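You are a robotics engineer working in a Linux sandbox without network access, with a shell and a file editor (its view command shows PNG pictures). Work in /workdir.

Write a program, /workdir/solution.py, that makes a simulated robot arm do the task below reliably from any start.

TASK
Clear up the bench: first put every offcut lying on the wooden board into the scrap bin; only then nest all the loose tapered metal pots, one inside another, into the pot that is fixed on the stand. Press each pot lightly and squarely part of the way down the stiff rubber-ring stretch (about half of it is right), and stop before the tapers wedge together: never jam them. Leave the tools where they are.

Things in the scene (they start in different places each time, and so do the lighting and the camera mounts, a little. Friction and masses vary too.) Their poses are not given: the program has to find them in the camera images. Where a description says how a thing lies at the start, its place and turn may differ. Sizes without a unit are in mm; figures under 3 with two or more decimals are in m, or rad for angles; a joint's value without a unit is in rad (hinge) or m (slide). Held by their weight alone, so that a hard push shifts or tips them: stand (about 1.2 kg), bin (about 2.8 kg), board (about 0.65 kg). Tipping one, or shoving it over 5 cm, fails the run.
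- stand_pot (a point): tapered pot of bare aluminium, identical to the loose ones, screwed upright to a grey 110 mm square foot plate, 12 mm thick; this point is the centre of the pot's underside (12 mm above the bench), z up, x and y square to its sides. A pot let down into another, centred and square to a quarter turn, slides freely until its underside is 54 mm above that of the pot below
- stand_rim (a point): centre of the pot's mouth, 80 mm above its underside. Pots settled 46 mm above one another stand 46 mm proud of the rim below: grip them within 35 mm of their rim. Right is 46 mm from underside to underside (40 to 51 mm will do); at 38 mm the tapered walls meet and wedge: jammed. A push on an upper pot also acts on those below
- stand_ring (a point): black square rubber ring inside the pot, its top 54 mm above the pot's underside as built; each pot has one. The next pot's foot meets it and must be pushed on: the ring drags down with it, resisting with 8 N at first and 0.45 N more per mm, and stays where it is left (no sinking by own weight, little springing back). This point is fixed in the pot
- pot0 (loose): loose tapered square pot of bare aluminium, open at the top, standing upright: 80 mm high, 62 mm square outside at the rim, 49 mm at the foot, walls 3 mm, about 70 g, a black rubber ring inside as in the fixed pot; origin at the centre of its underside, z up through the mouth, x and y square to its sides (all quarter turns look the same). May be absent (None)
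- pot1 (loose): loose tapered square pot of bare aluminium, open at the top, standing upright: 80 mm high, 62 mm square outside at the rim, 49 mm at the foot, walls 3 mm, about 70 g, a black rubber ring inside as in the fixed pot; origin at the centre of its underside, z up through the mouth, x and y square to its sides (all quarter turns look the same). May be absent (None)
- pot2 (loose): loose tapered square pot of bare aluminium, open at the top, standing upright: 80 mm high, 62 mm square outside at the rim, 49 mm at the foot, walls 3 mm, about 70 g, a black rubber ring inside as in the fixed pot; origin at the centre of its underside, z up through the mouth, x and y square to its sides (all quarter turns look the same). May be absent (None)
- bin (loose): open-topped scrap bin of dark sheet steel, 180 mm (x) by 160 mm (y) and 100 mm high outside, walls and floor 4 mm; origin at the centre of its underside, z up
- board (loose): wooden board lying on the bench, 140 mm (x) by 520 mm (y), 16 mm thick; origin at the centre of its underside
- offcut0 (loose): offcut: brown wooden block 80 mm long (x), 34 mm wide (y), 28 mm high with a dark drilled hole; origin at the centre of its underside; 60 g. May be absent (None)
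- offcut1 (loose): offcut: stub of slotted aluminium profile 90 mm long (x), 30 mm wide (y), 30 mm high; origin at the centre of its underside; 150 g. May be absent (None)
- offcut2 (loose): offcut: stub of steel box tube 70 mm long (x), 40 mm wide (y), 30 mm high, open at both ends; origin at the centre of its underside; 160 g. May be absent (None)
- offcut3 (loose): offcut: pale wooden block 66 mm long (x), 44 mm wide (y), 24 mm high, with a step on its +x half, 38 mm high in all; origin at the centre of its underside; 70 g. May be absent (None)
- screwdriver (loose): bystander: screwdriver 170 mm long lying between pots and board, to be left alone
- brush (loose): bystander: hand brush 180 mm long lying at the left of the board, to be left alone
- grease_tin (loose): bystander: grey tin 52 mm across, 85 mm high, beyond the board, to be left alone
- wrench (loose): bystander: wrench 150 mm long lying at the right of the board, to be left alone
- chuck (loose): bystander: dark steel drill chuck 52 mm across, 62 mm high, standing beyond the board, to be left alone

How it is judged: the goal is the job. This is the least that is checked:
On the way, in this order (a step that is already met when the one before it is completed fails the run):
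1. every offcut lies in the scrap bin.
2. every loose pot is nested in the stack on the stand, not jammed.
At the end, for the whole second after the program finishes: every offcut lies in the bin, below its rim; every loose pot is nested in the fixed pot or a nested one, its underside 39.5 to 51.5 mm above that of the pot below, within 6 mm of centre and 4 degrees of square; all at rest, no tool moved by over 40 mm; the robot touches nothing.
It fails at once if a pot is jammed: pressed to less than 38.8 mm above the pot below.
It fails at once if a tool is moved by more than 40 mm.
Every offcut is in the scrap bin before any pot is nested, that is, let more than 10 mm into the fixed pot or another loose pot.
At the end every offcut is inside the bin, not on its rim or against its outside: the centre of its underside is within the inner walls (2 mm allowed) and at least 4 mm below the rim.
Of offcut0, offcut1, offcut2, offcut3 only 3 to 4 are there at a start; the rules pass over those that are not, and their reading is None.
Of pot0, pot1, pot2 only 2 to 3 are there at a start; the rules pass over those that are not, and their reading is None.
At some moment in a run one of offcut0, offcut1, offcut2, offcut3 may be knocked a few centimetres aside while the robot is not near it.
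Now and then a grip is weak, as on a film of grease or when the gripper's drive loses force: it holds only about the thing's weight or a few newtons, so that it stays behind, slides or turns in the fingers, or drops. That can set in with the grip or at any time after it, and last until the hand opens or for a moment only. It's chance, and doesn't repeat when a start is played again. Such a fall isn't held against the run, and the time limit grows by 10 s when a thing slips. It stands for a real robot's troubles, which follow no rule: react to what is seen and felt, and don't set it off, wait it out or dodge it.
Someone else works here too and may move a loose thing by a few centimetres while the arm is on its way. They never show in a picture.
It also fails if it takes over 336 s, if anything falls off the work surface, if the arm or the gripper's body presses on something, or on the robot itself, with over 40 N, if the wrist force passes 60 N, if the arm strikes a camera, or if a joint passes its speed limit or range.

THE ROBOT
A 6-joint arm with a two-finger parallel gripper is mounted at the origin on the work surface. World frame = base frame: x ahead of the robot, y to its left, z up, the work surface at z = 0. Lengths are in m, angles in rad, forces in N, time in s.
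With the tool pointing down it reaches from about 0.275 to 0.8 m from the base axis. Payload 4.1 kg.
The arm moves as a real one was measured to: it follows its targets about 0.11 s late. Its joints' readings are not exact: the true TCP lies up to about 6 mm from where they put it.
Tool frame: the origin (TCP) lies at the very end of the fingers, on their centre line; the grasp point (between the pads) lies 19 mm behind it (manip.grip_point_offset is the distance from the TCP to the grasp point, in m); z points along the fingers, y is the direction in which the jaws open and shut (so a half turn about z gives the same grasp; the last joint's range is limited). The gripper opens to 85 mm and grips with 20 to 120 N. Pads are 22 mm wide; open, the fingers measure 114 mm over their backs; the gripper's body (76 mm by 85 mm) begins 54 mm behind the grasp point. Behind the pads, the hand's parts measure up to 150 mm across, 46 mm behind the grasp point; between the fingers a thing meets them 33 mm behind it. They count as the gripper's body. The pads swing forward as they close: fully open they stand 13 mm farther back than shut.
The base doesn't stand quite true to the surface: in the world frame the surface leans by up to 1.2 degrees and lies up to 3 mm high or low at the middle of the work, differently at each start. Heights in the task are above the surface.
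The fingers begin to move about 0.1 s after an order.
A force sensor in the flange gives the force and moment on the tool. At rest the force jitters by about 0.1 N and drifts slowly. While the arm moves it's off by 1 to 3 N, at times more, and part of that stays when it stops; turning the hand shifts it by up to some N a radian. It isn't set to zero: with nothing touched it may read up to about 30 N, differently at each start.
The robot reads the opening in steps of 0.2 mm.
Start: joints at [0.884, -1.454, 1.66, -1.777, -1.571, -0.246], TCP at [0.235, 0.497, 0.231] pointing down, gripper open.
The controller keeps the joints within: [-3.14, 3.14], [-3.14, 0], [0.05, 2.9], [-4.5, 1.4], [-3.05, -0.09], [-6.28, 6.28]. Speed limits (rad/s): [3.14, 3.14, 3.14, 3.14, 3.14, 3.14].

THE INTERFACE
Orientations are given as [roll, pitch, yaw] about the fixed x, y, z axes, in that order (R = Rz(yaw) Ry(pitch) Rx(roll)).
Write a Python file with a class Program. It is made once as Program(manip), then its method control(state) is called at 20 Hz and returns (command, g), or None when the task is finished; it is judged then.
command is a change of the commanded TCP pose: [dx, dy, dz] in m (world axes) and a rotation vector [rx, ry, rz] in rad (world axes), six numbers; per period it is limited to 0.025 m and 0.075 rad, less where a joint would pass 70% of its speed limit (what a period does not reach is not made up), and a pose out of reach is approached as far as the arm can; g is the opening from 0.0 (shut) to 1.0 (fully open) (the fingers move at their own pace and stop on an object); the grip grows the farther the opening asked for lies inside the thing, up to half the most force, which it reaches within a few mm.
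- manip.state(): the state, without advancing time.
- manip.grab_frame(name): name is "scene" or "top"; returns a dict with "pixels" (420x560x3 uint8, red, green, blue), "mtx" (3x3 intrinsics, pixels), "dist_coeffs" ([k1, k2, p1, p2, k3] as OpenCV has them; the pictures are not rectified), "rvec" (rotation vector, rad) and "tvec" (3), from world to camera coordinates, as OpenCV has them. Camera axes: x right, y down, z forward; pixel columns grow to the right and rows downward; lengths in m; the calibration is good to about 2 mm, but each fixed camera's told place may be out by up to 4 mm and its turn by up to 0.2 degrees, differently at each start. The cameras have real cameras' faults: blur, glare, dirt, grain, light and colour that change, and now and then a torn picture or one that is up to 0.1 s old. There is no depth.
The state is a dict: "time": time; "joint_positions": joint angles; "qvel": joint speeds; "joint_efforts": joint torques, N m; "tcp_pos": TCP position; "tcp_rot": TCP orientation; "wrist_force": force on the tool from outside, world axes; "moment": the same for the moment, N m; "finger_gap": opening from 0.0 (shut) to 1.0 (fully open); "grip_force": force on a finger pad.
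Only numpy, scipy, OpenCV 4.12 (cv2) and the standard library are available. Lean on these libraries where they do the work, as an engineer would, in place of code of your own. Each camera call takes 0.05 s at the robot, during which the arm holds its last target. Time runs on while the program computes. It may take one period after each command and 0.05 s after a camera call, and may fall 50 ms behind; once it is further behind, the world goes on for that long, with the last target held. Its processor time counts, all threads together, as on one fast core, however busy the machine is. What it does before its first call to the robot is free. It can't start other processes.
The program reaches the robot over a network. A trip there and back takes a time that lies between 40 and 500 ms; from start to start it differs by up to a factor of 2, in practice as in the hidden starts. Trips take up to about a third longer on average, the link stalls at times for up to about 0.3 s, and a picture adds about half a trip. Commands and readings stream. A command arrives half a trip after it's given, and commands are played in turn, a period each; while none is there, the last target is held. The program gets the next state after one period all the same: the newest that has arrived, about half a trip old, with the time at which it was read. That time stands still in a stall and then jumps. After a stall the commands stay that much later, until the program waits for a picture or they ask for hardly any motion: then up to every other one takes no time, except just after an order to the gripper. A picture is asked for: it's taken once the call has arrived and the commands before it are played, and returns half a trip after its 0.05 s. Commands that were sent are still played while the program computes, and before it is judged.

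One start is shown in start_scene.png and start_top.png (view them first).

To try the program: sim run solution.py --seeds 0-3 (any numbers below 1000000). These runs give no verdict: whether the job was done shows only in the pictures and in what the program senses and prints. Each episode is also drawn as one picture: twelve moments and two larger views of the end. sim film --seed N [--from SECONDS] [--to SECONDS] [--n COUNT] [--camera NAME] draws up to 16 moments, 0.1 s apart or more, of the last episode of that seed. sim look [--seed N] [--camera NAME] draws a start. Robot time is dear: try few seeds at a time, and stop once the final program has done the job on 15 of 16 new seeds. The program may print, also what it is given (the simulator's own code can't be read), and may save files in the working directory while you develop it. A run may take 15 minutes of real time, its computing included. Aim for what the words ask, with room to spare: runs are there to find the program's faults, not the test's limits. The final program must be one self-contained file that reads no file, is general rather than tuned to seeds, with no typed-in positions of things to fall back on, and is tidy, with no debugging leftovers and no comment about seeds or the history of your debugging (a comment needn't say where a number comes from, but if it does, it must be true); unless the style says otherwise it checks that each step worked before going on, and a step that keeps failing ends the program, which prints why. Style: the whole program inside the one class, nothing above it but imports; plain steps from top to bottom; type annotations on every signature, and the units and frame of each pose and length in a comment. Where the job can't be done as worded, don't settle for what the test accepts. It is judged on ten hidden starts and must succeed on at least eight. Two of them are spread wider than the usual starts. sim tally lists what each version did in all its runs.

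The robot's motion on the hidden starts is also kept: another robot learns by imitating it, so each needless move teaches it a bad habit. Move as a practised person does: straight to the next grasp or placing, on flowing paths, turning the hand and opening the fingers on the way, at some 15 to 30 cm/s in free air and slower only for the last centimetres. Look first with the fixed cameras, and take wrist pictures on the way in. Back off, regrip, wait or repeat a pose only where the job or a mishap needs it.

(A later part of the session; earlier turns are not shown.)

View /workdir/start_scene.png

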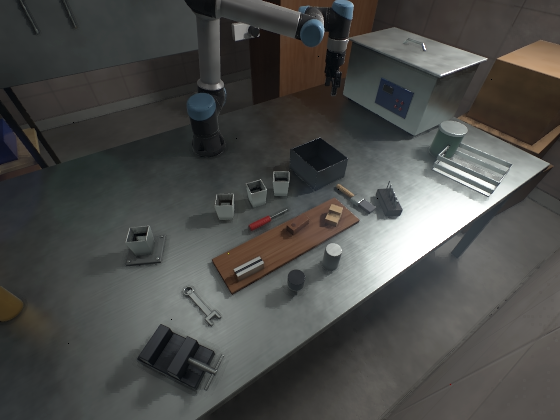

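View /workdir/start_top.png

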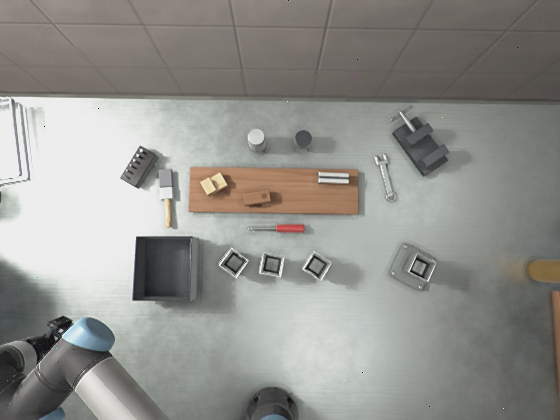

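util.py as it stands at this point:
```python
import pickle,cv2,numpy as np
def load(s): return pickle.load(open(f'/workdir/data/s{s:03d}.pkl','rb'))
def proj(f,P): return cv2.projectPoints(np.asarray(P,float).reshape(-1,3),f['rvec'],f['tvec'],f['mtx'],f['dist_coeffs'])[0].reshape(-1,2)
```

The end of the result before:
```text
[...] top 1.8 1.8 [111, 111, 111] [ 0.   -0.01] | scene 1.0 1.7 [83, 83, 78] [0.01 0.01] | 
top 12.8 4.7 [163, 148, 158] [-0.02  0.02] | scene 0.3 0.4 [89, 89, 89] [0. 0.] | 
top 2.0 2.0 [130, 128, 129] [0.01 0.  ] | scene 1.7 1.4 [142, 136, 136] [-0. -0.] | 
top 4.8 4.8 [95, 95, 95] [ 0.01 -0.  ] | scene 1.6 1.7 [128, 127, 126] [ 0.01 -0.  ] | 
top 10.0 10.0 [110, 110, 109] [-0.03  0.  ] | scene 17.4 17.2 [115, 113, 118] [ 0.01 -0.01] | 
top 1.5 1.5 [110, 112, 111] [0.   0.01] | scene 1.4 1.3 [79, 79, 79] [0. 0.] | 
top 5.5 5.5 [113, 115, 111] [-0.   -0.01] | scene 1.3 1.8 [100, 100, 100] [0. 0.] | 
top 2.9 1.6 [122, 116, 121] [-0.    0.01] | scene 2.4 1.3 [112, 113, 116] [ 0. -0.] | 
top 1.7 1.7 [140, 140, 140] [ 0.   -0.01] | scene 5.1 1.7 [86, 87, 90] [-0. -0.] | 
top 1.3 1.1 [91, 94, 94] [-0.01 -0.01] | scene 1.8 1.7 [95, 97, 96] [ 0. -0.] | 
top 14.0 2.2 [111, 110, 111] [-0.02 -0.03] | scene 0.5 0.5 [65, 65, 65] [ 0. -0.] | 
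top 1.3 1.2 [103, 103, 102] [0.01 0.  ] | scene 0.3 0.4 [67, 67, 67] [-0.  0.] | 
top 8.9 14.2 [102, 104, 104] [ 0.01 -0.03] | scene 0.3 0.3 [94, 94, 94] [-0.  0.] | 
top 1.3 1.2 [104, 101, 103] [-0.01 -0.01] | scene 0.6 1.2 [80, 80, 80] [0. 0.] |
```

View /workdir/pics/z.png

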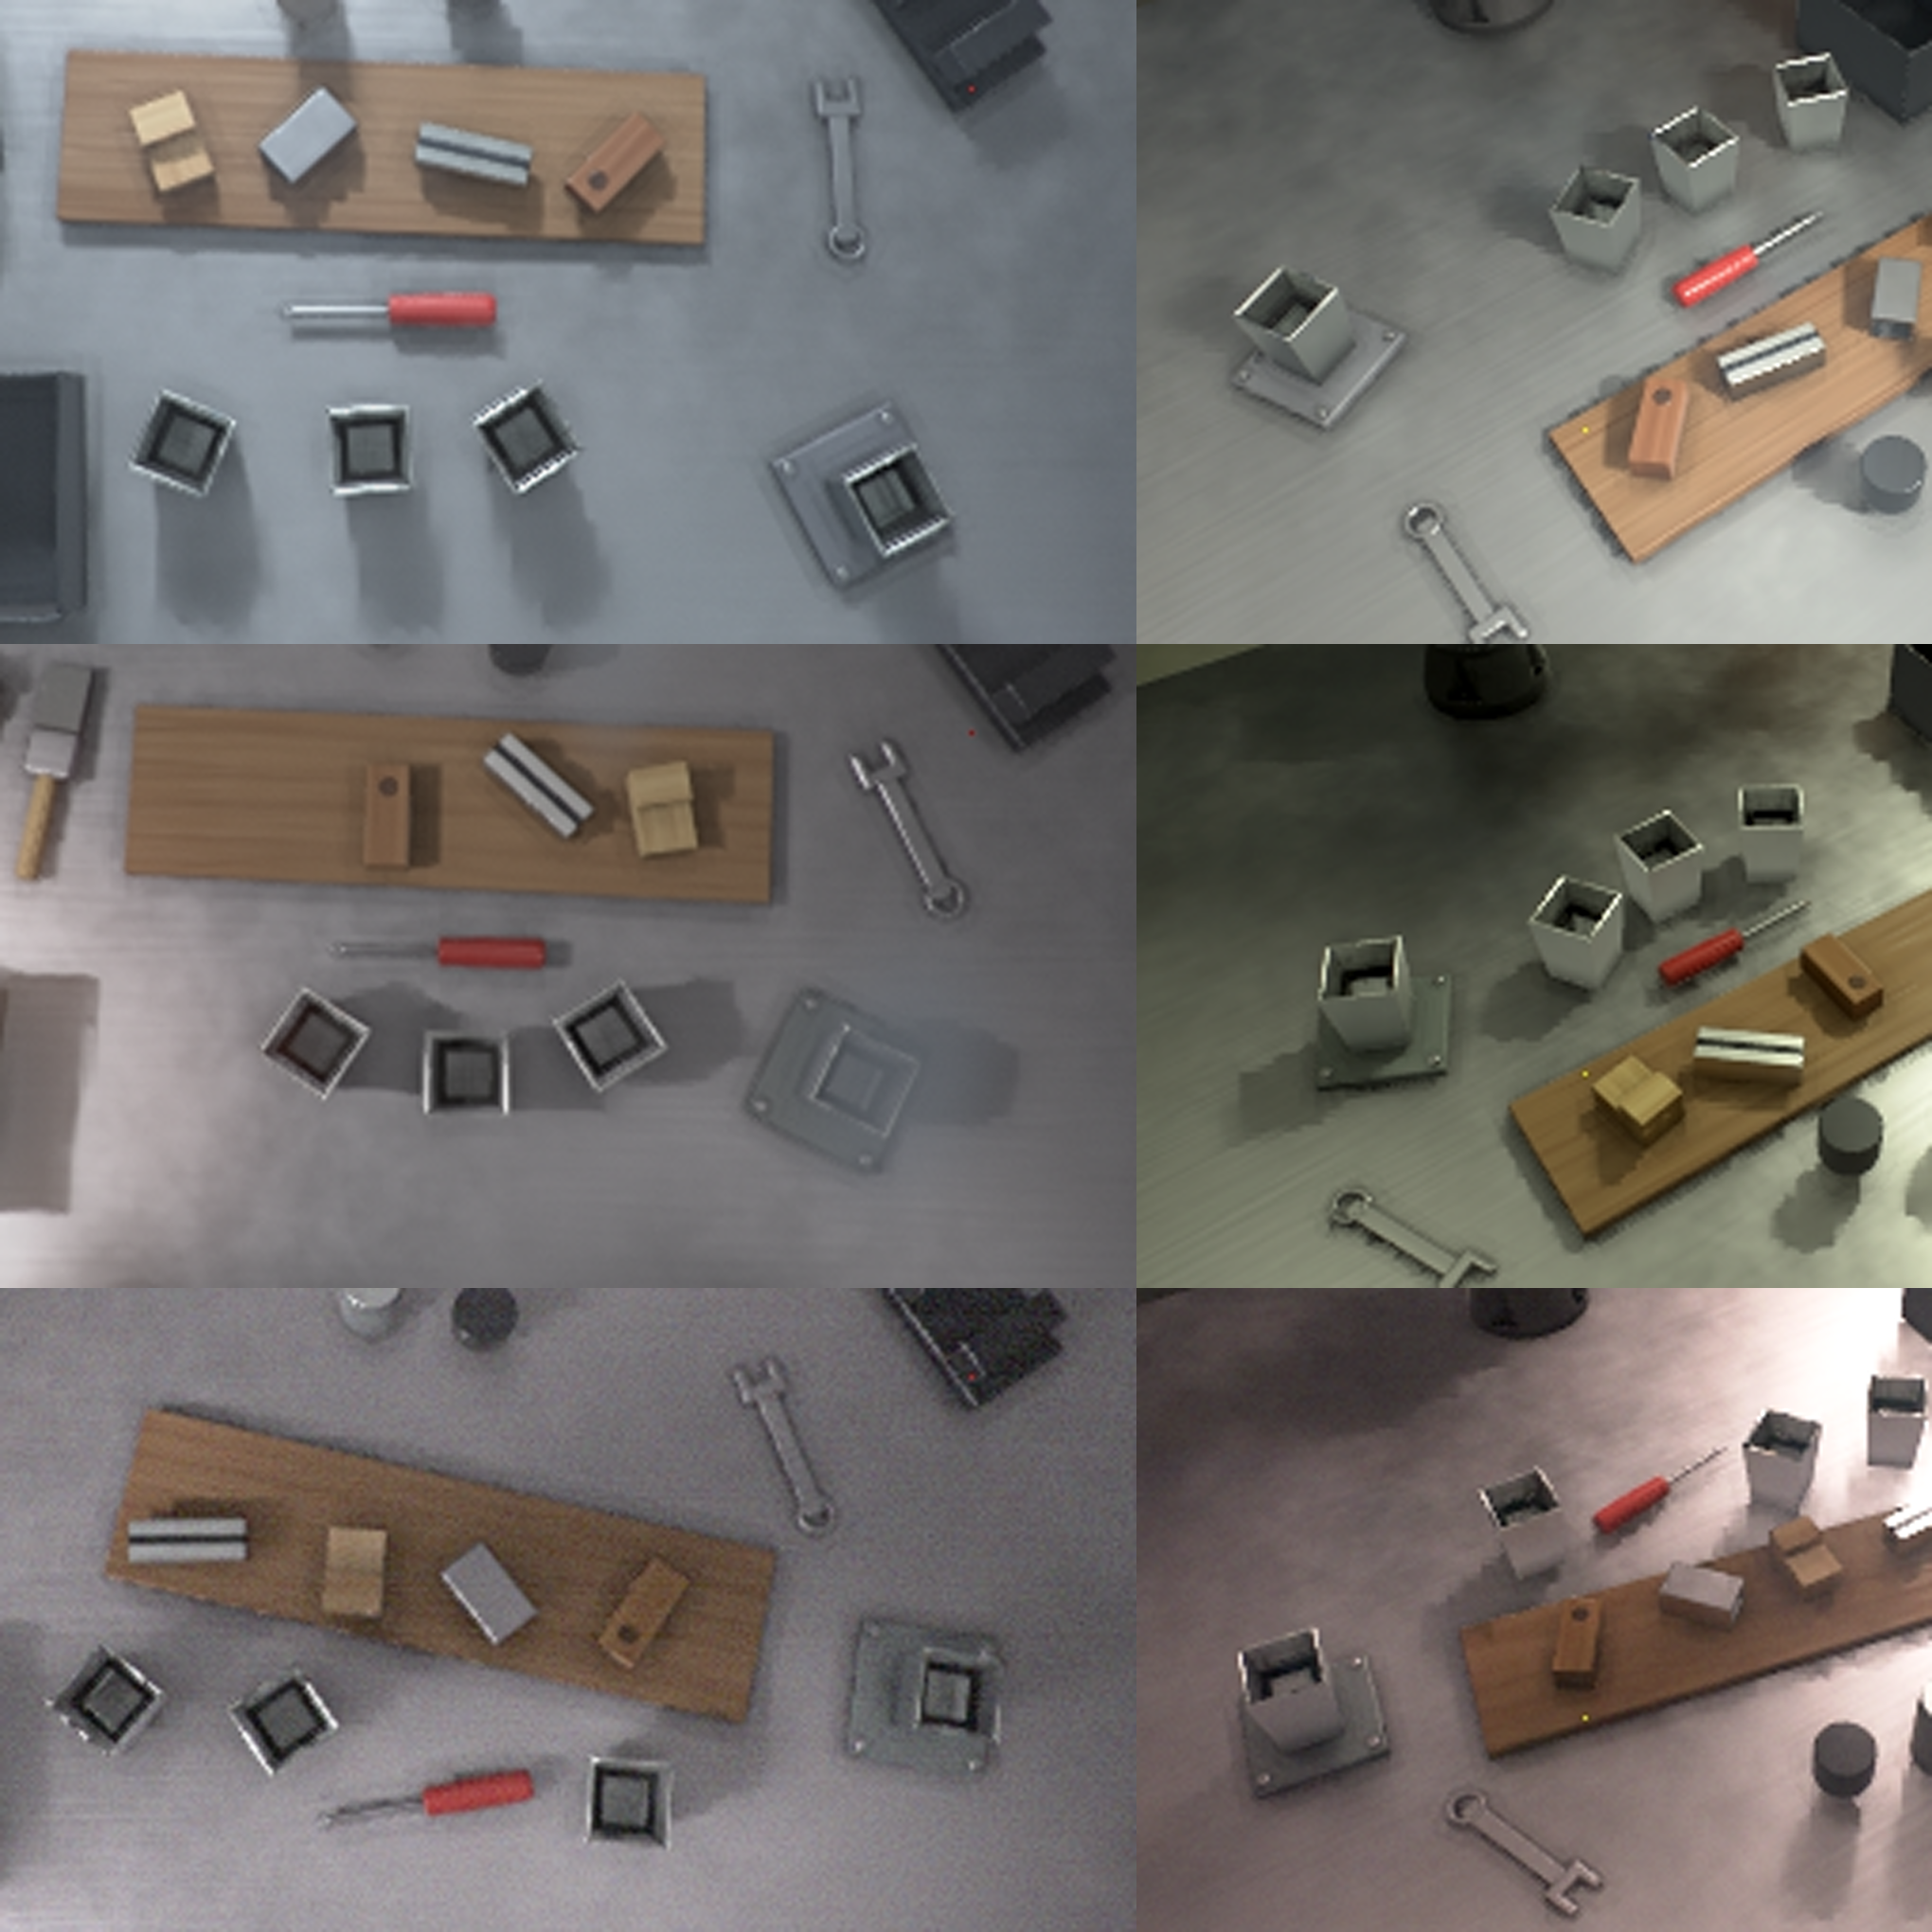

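```bash
cd /workdir; python3 - <<'E'
from util import *
rows=[]
for s,c in ((14,'top'),(14,'scene'),(20,'top'),(22,'top')):
    fr,_=load(s)
    a=[f['pixels'][...,::-1] for f in fr[c]]
    d=lambda i,j:np.clip(128+3*(a[i].astype(int)-a[j]),0,255).astype(np.uint8)
    rows.append(np.hstack([a[0],d(0,1),d(1,2)]))
cv2.imwrite('pics/z.png',np.vstack(rows))
E
```

View /workdir/pics/z.png

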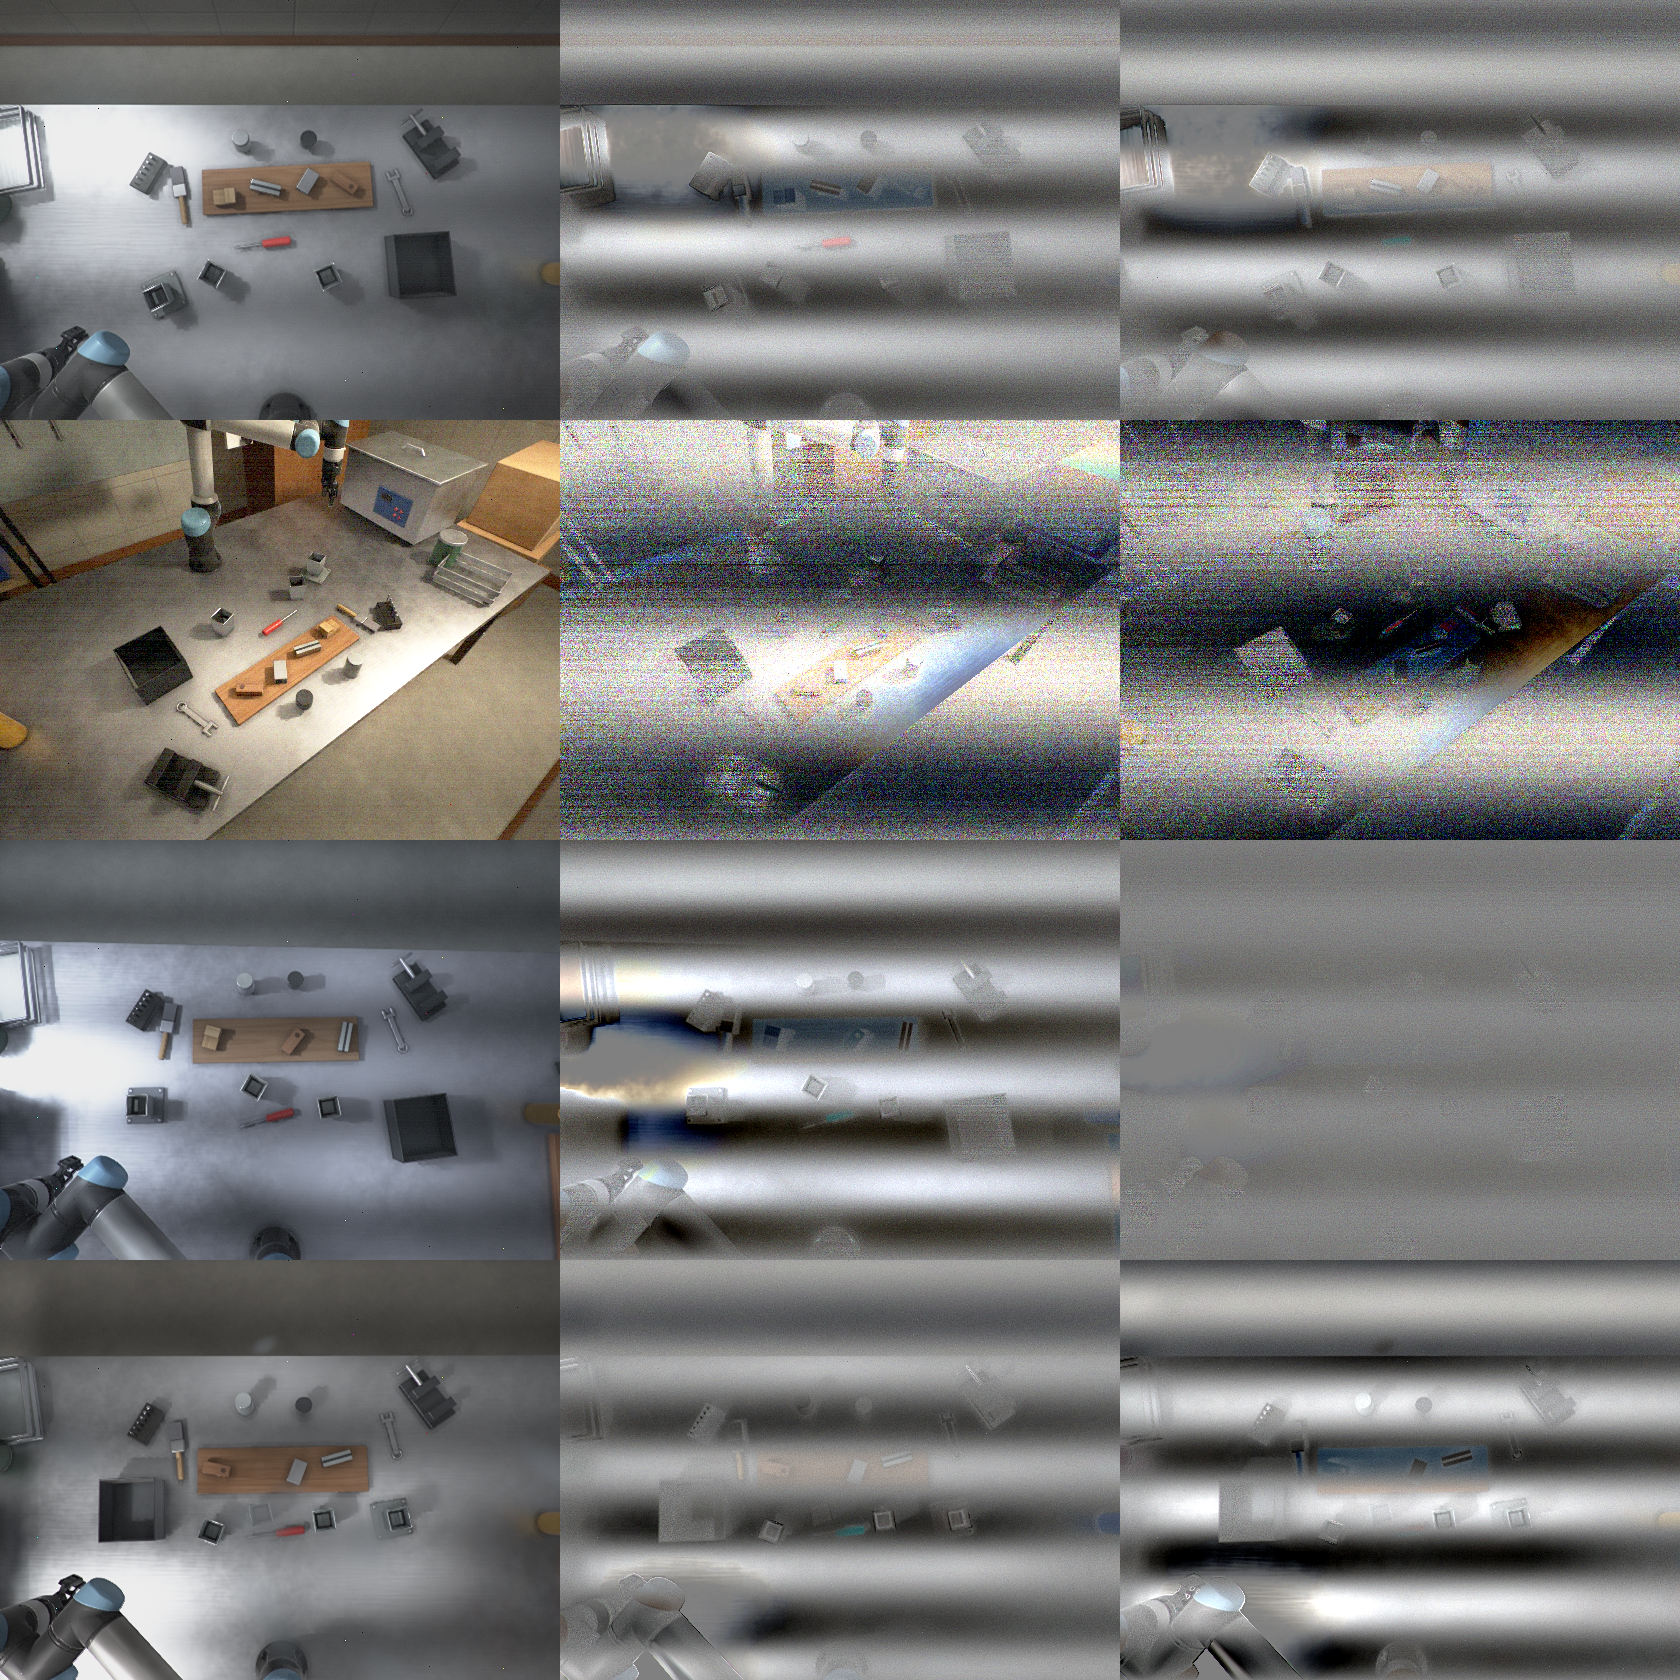

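```bash
cd /workdir; python3 - <<'E'
from util import *
# averaged, rectified pot appearance from the top camera: ring size etc.
fr,_=load(1); f=fr['top'][0]
im=np.mean([x['pixels'] for x in fr['top']],0).astype(np.uint8)[...,::-1]
a=cv2.resize(im[245:295,200:360],None,fx=12,fy=12,interpolation=cv2.INTER_NEAREST)
b=cv2.resize(im[165:215,200:360],None,fx=12,fy=12,interpolation=cv2.INTER_NEAREST)
im=np.mean([x['pixels'] for x in fr['scene']],0).astype(np.uint8)[...,::-1]
c=cv2.resize(im[170:255,125:285],None,fx=12,fy=12,interpolation=cv2.INTER_NEAREST)
cv2.imwrite('pics/z.png',np.vstack([a,b,c]))
print(fr['top'][0]['pixels'][268,254:282,1])
E
```

View /workdir/pics/z.png

```text
[140 140 137 127 105  98  42  47  91  97  97  97  94  98  96  98  97  97
  98  70  34  49  96 111 120 132 133 132]
```

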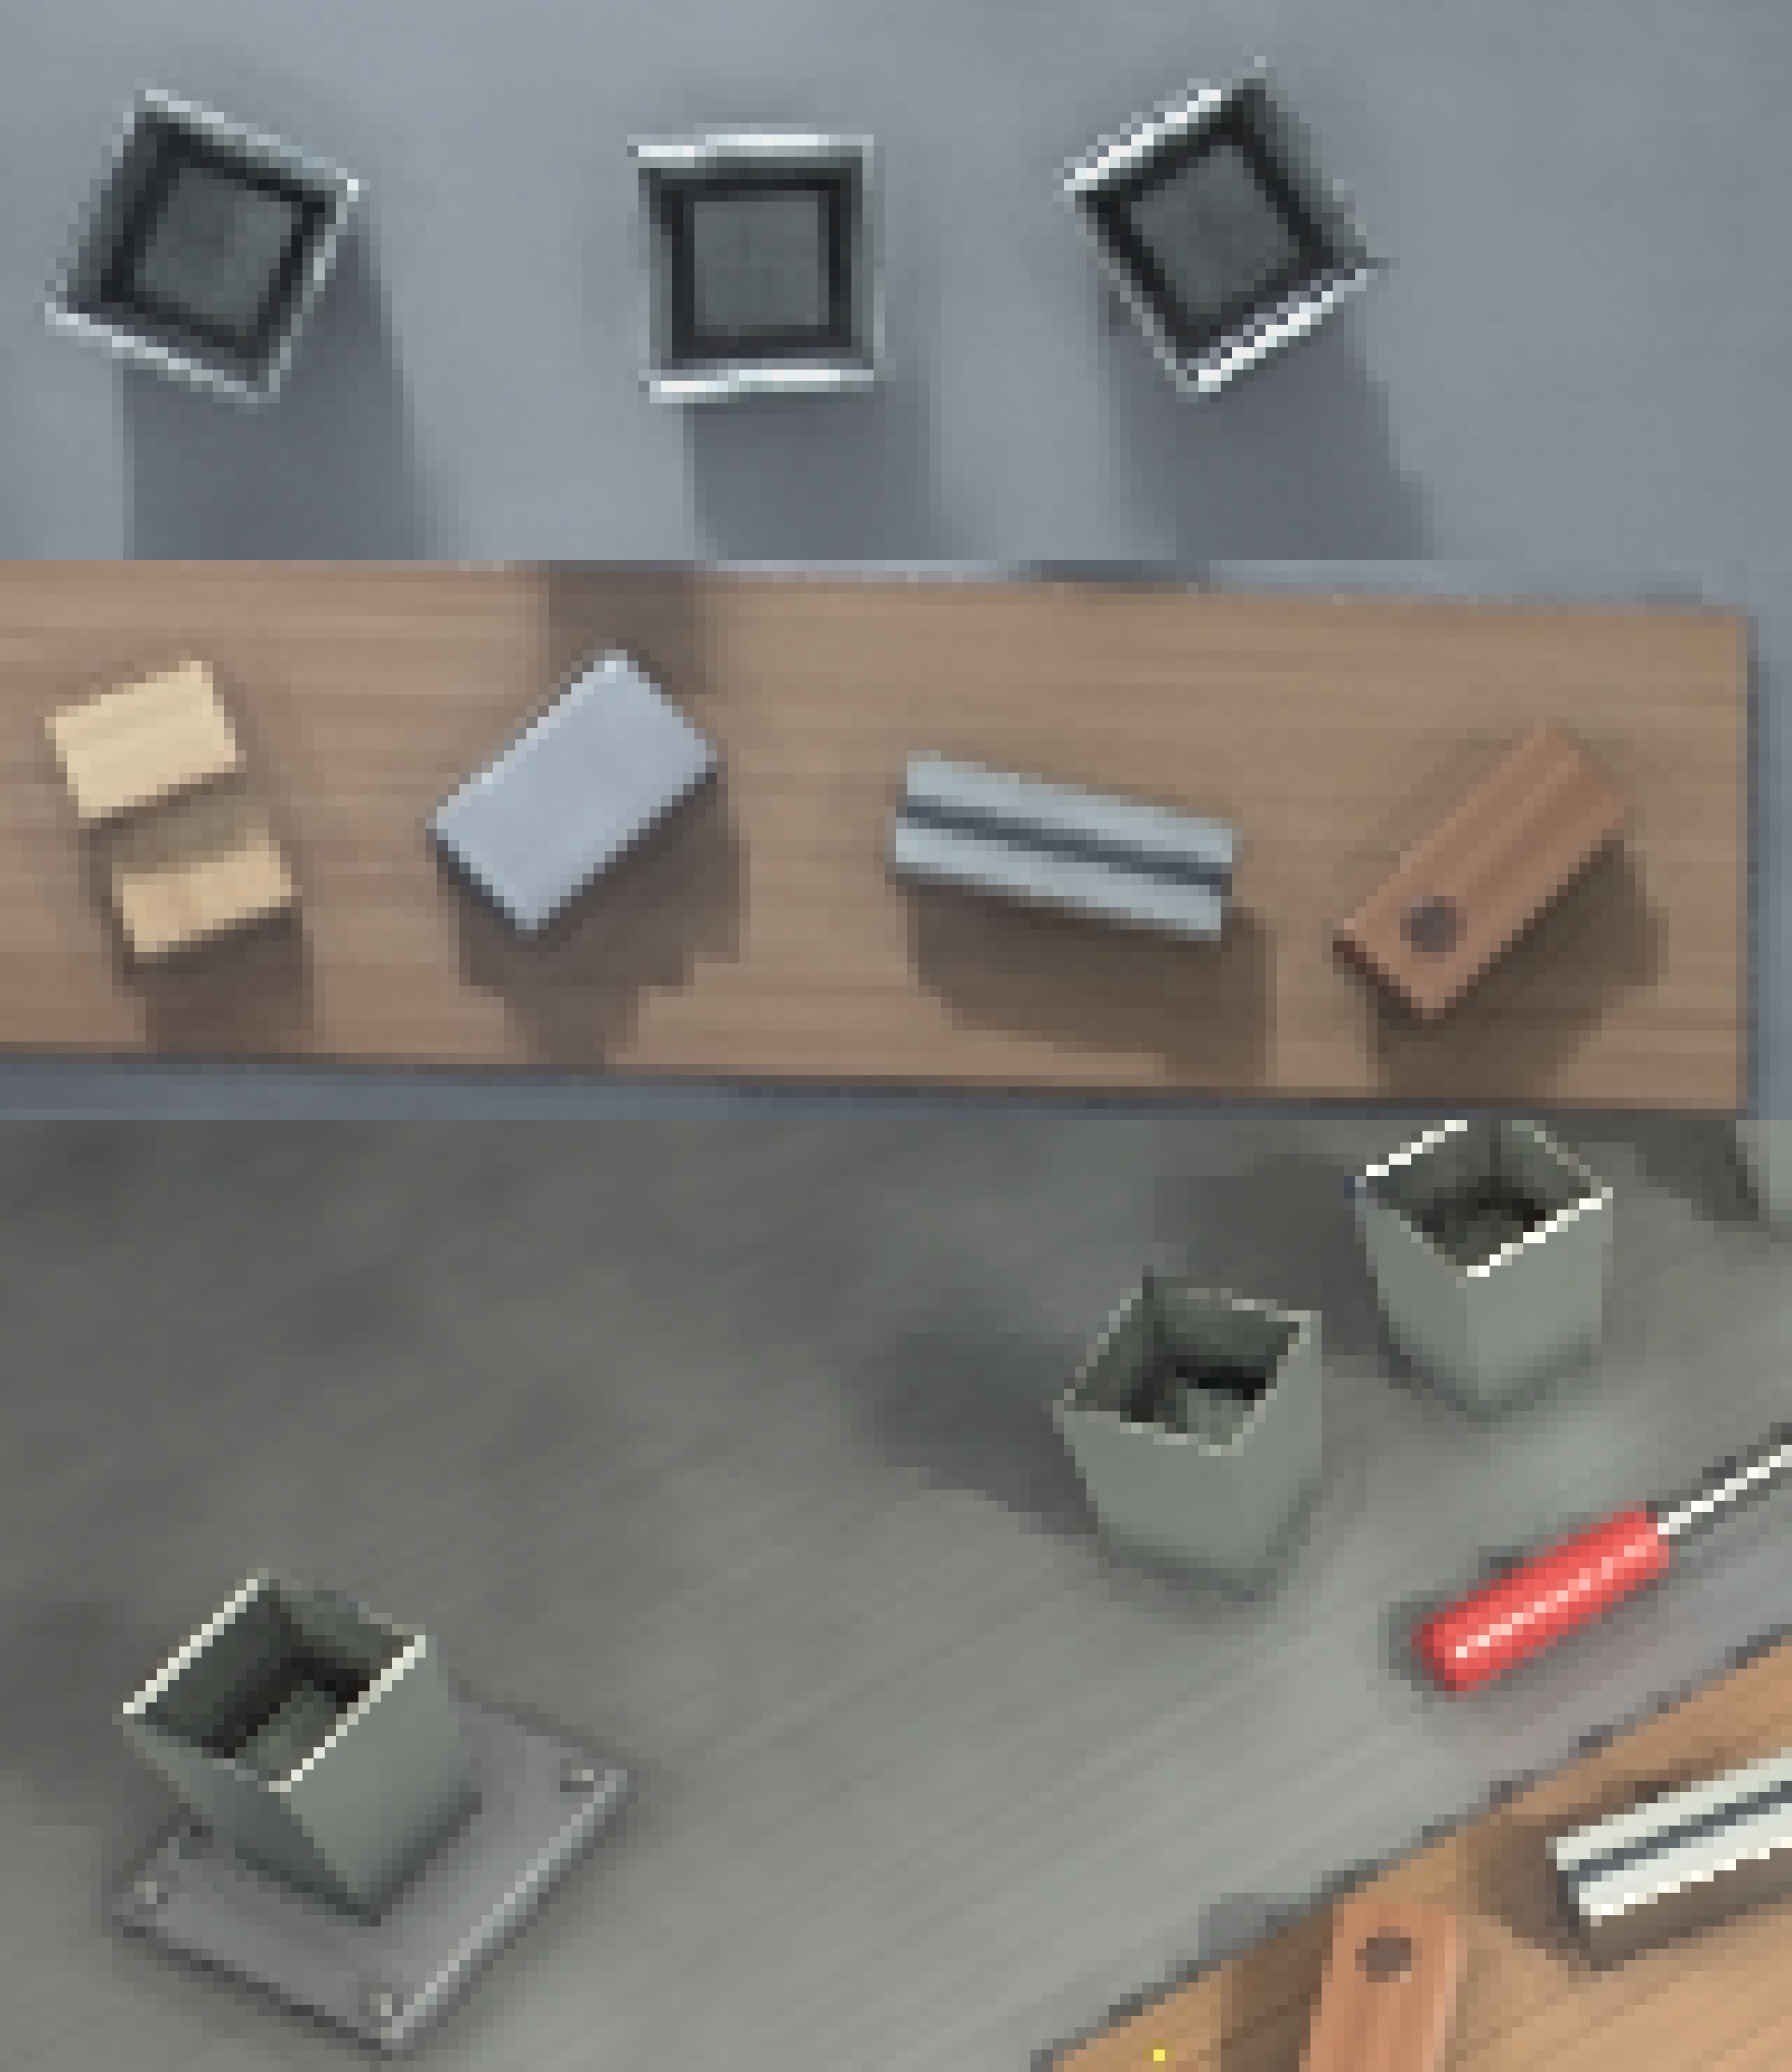

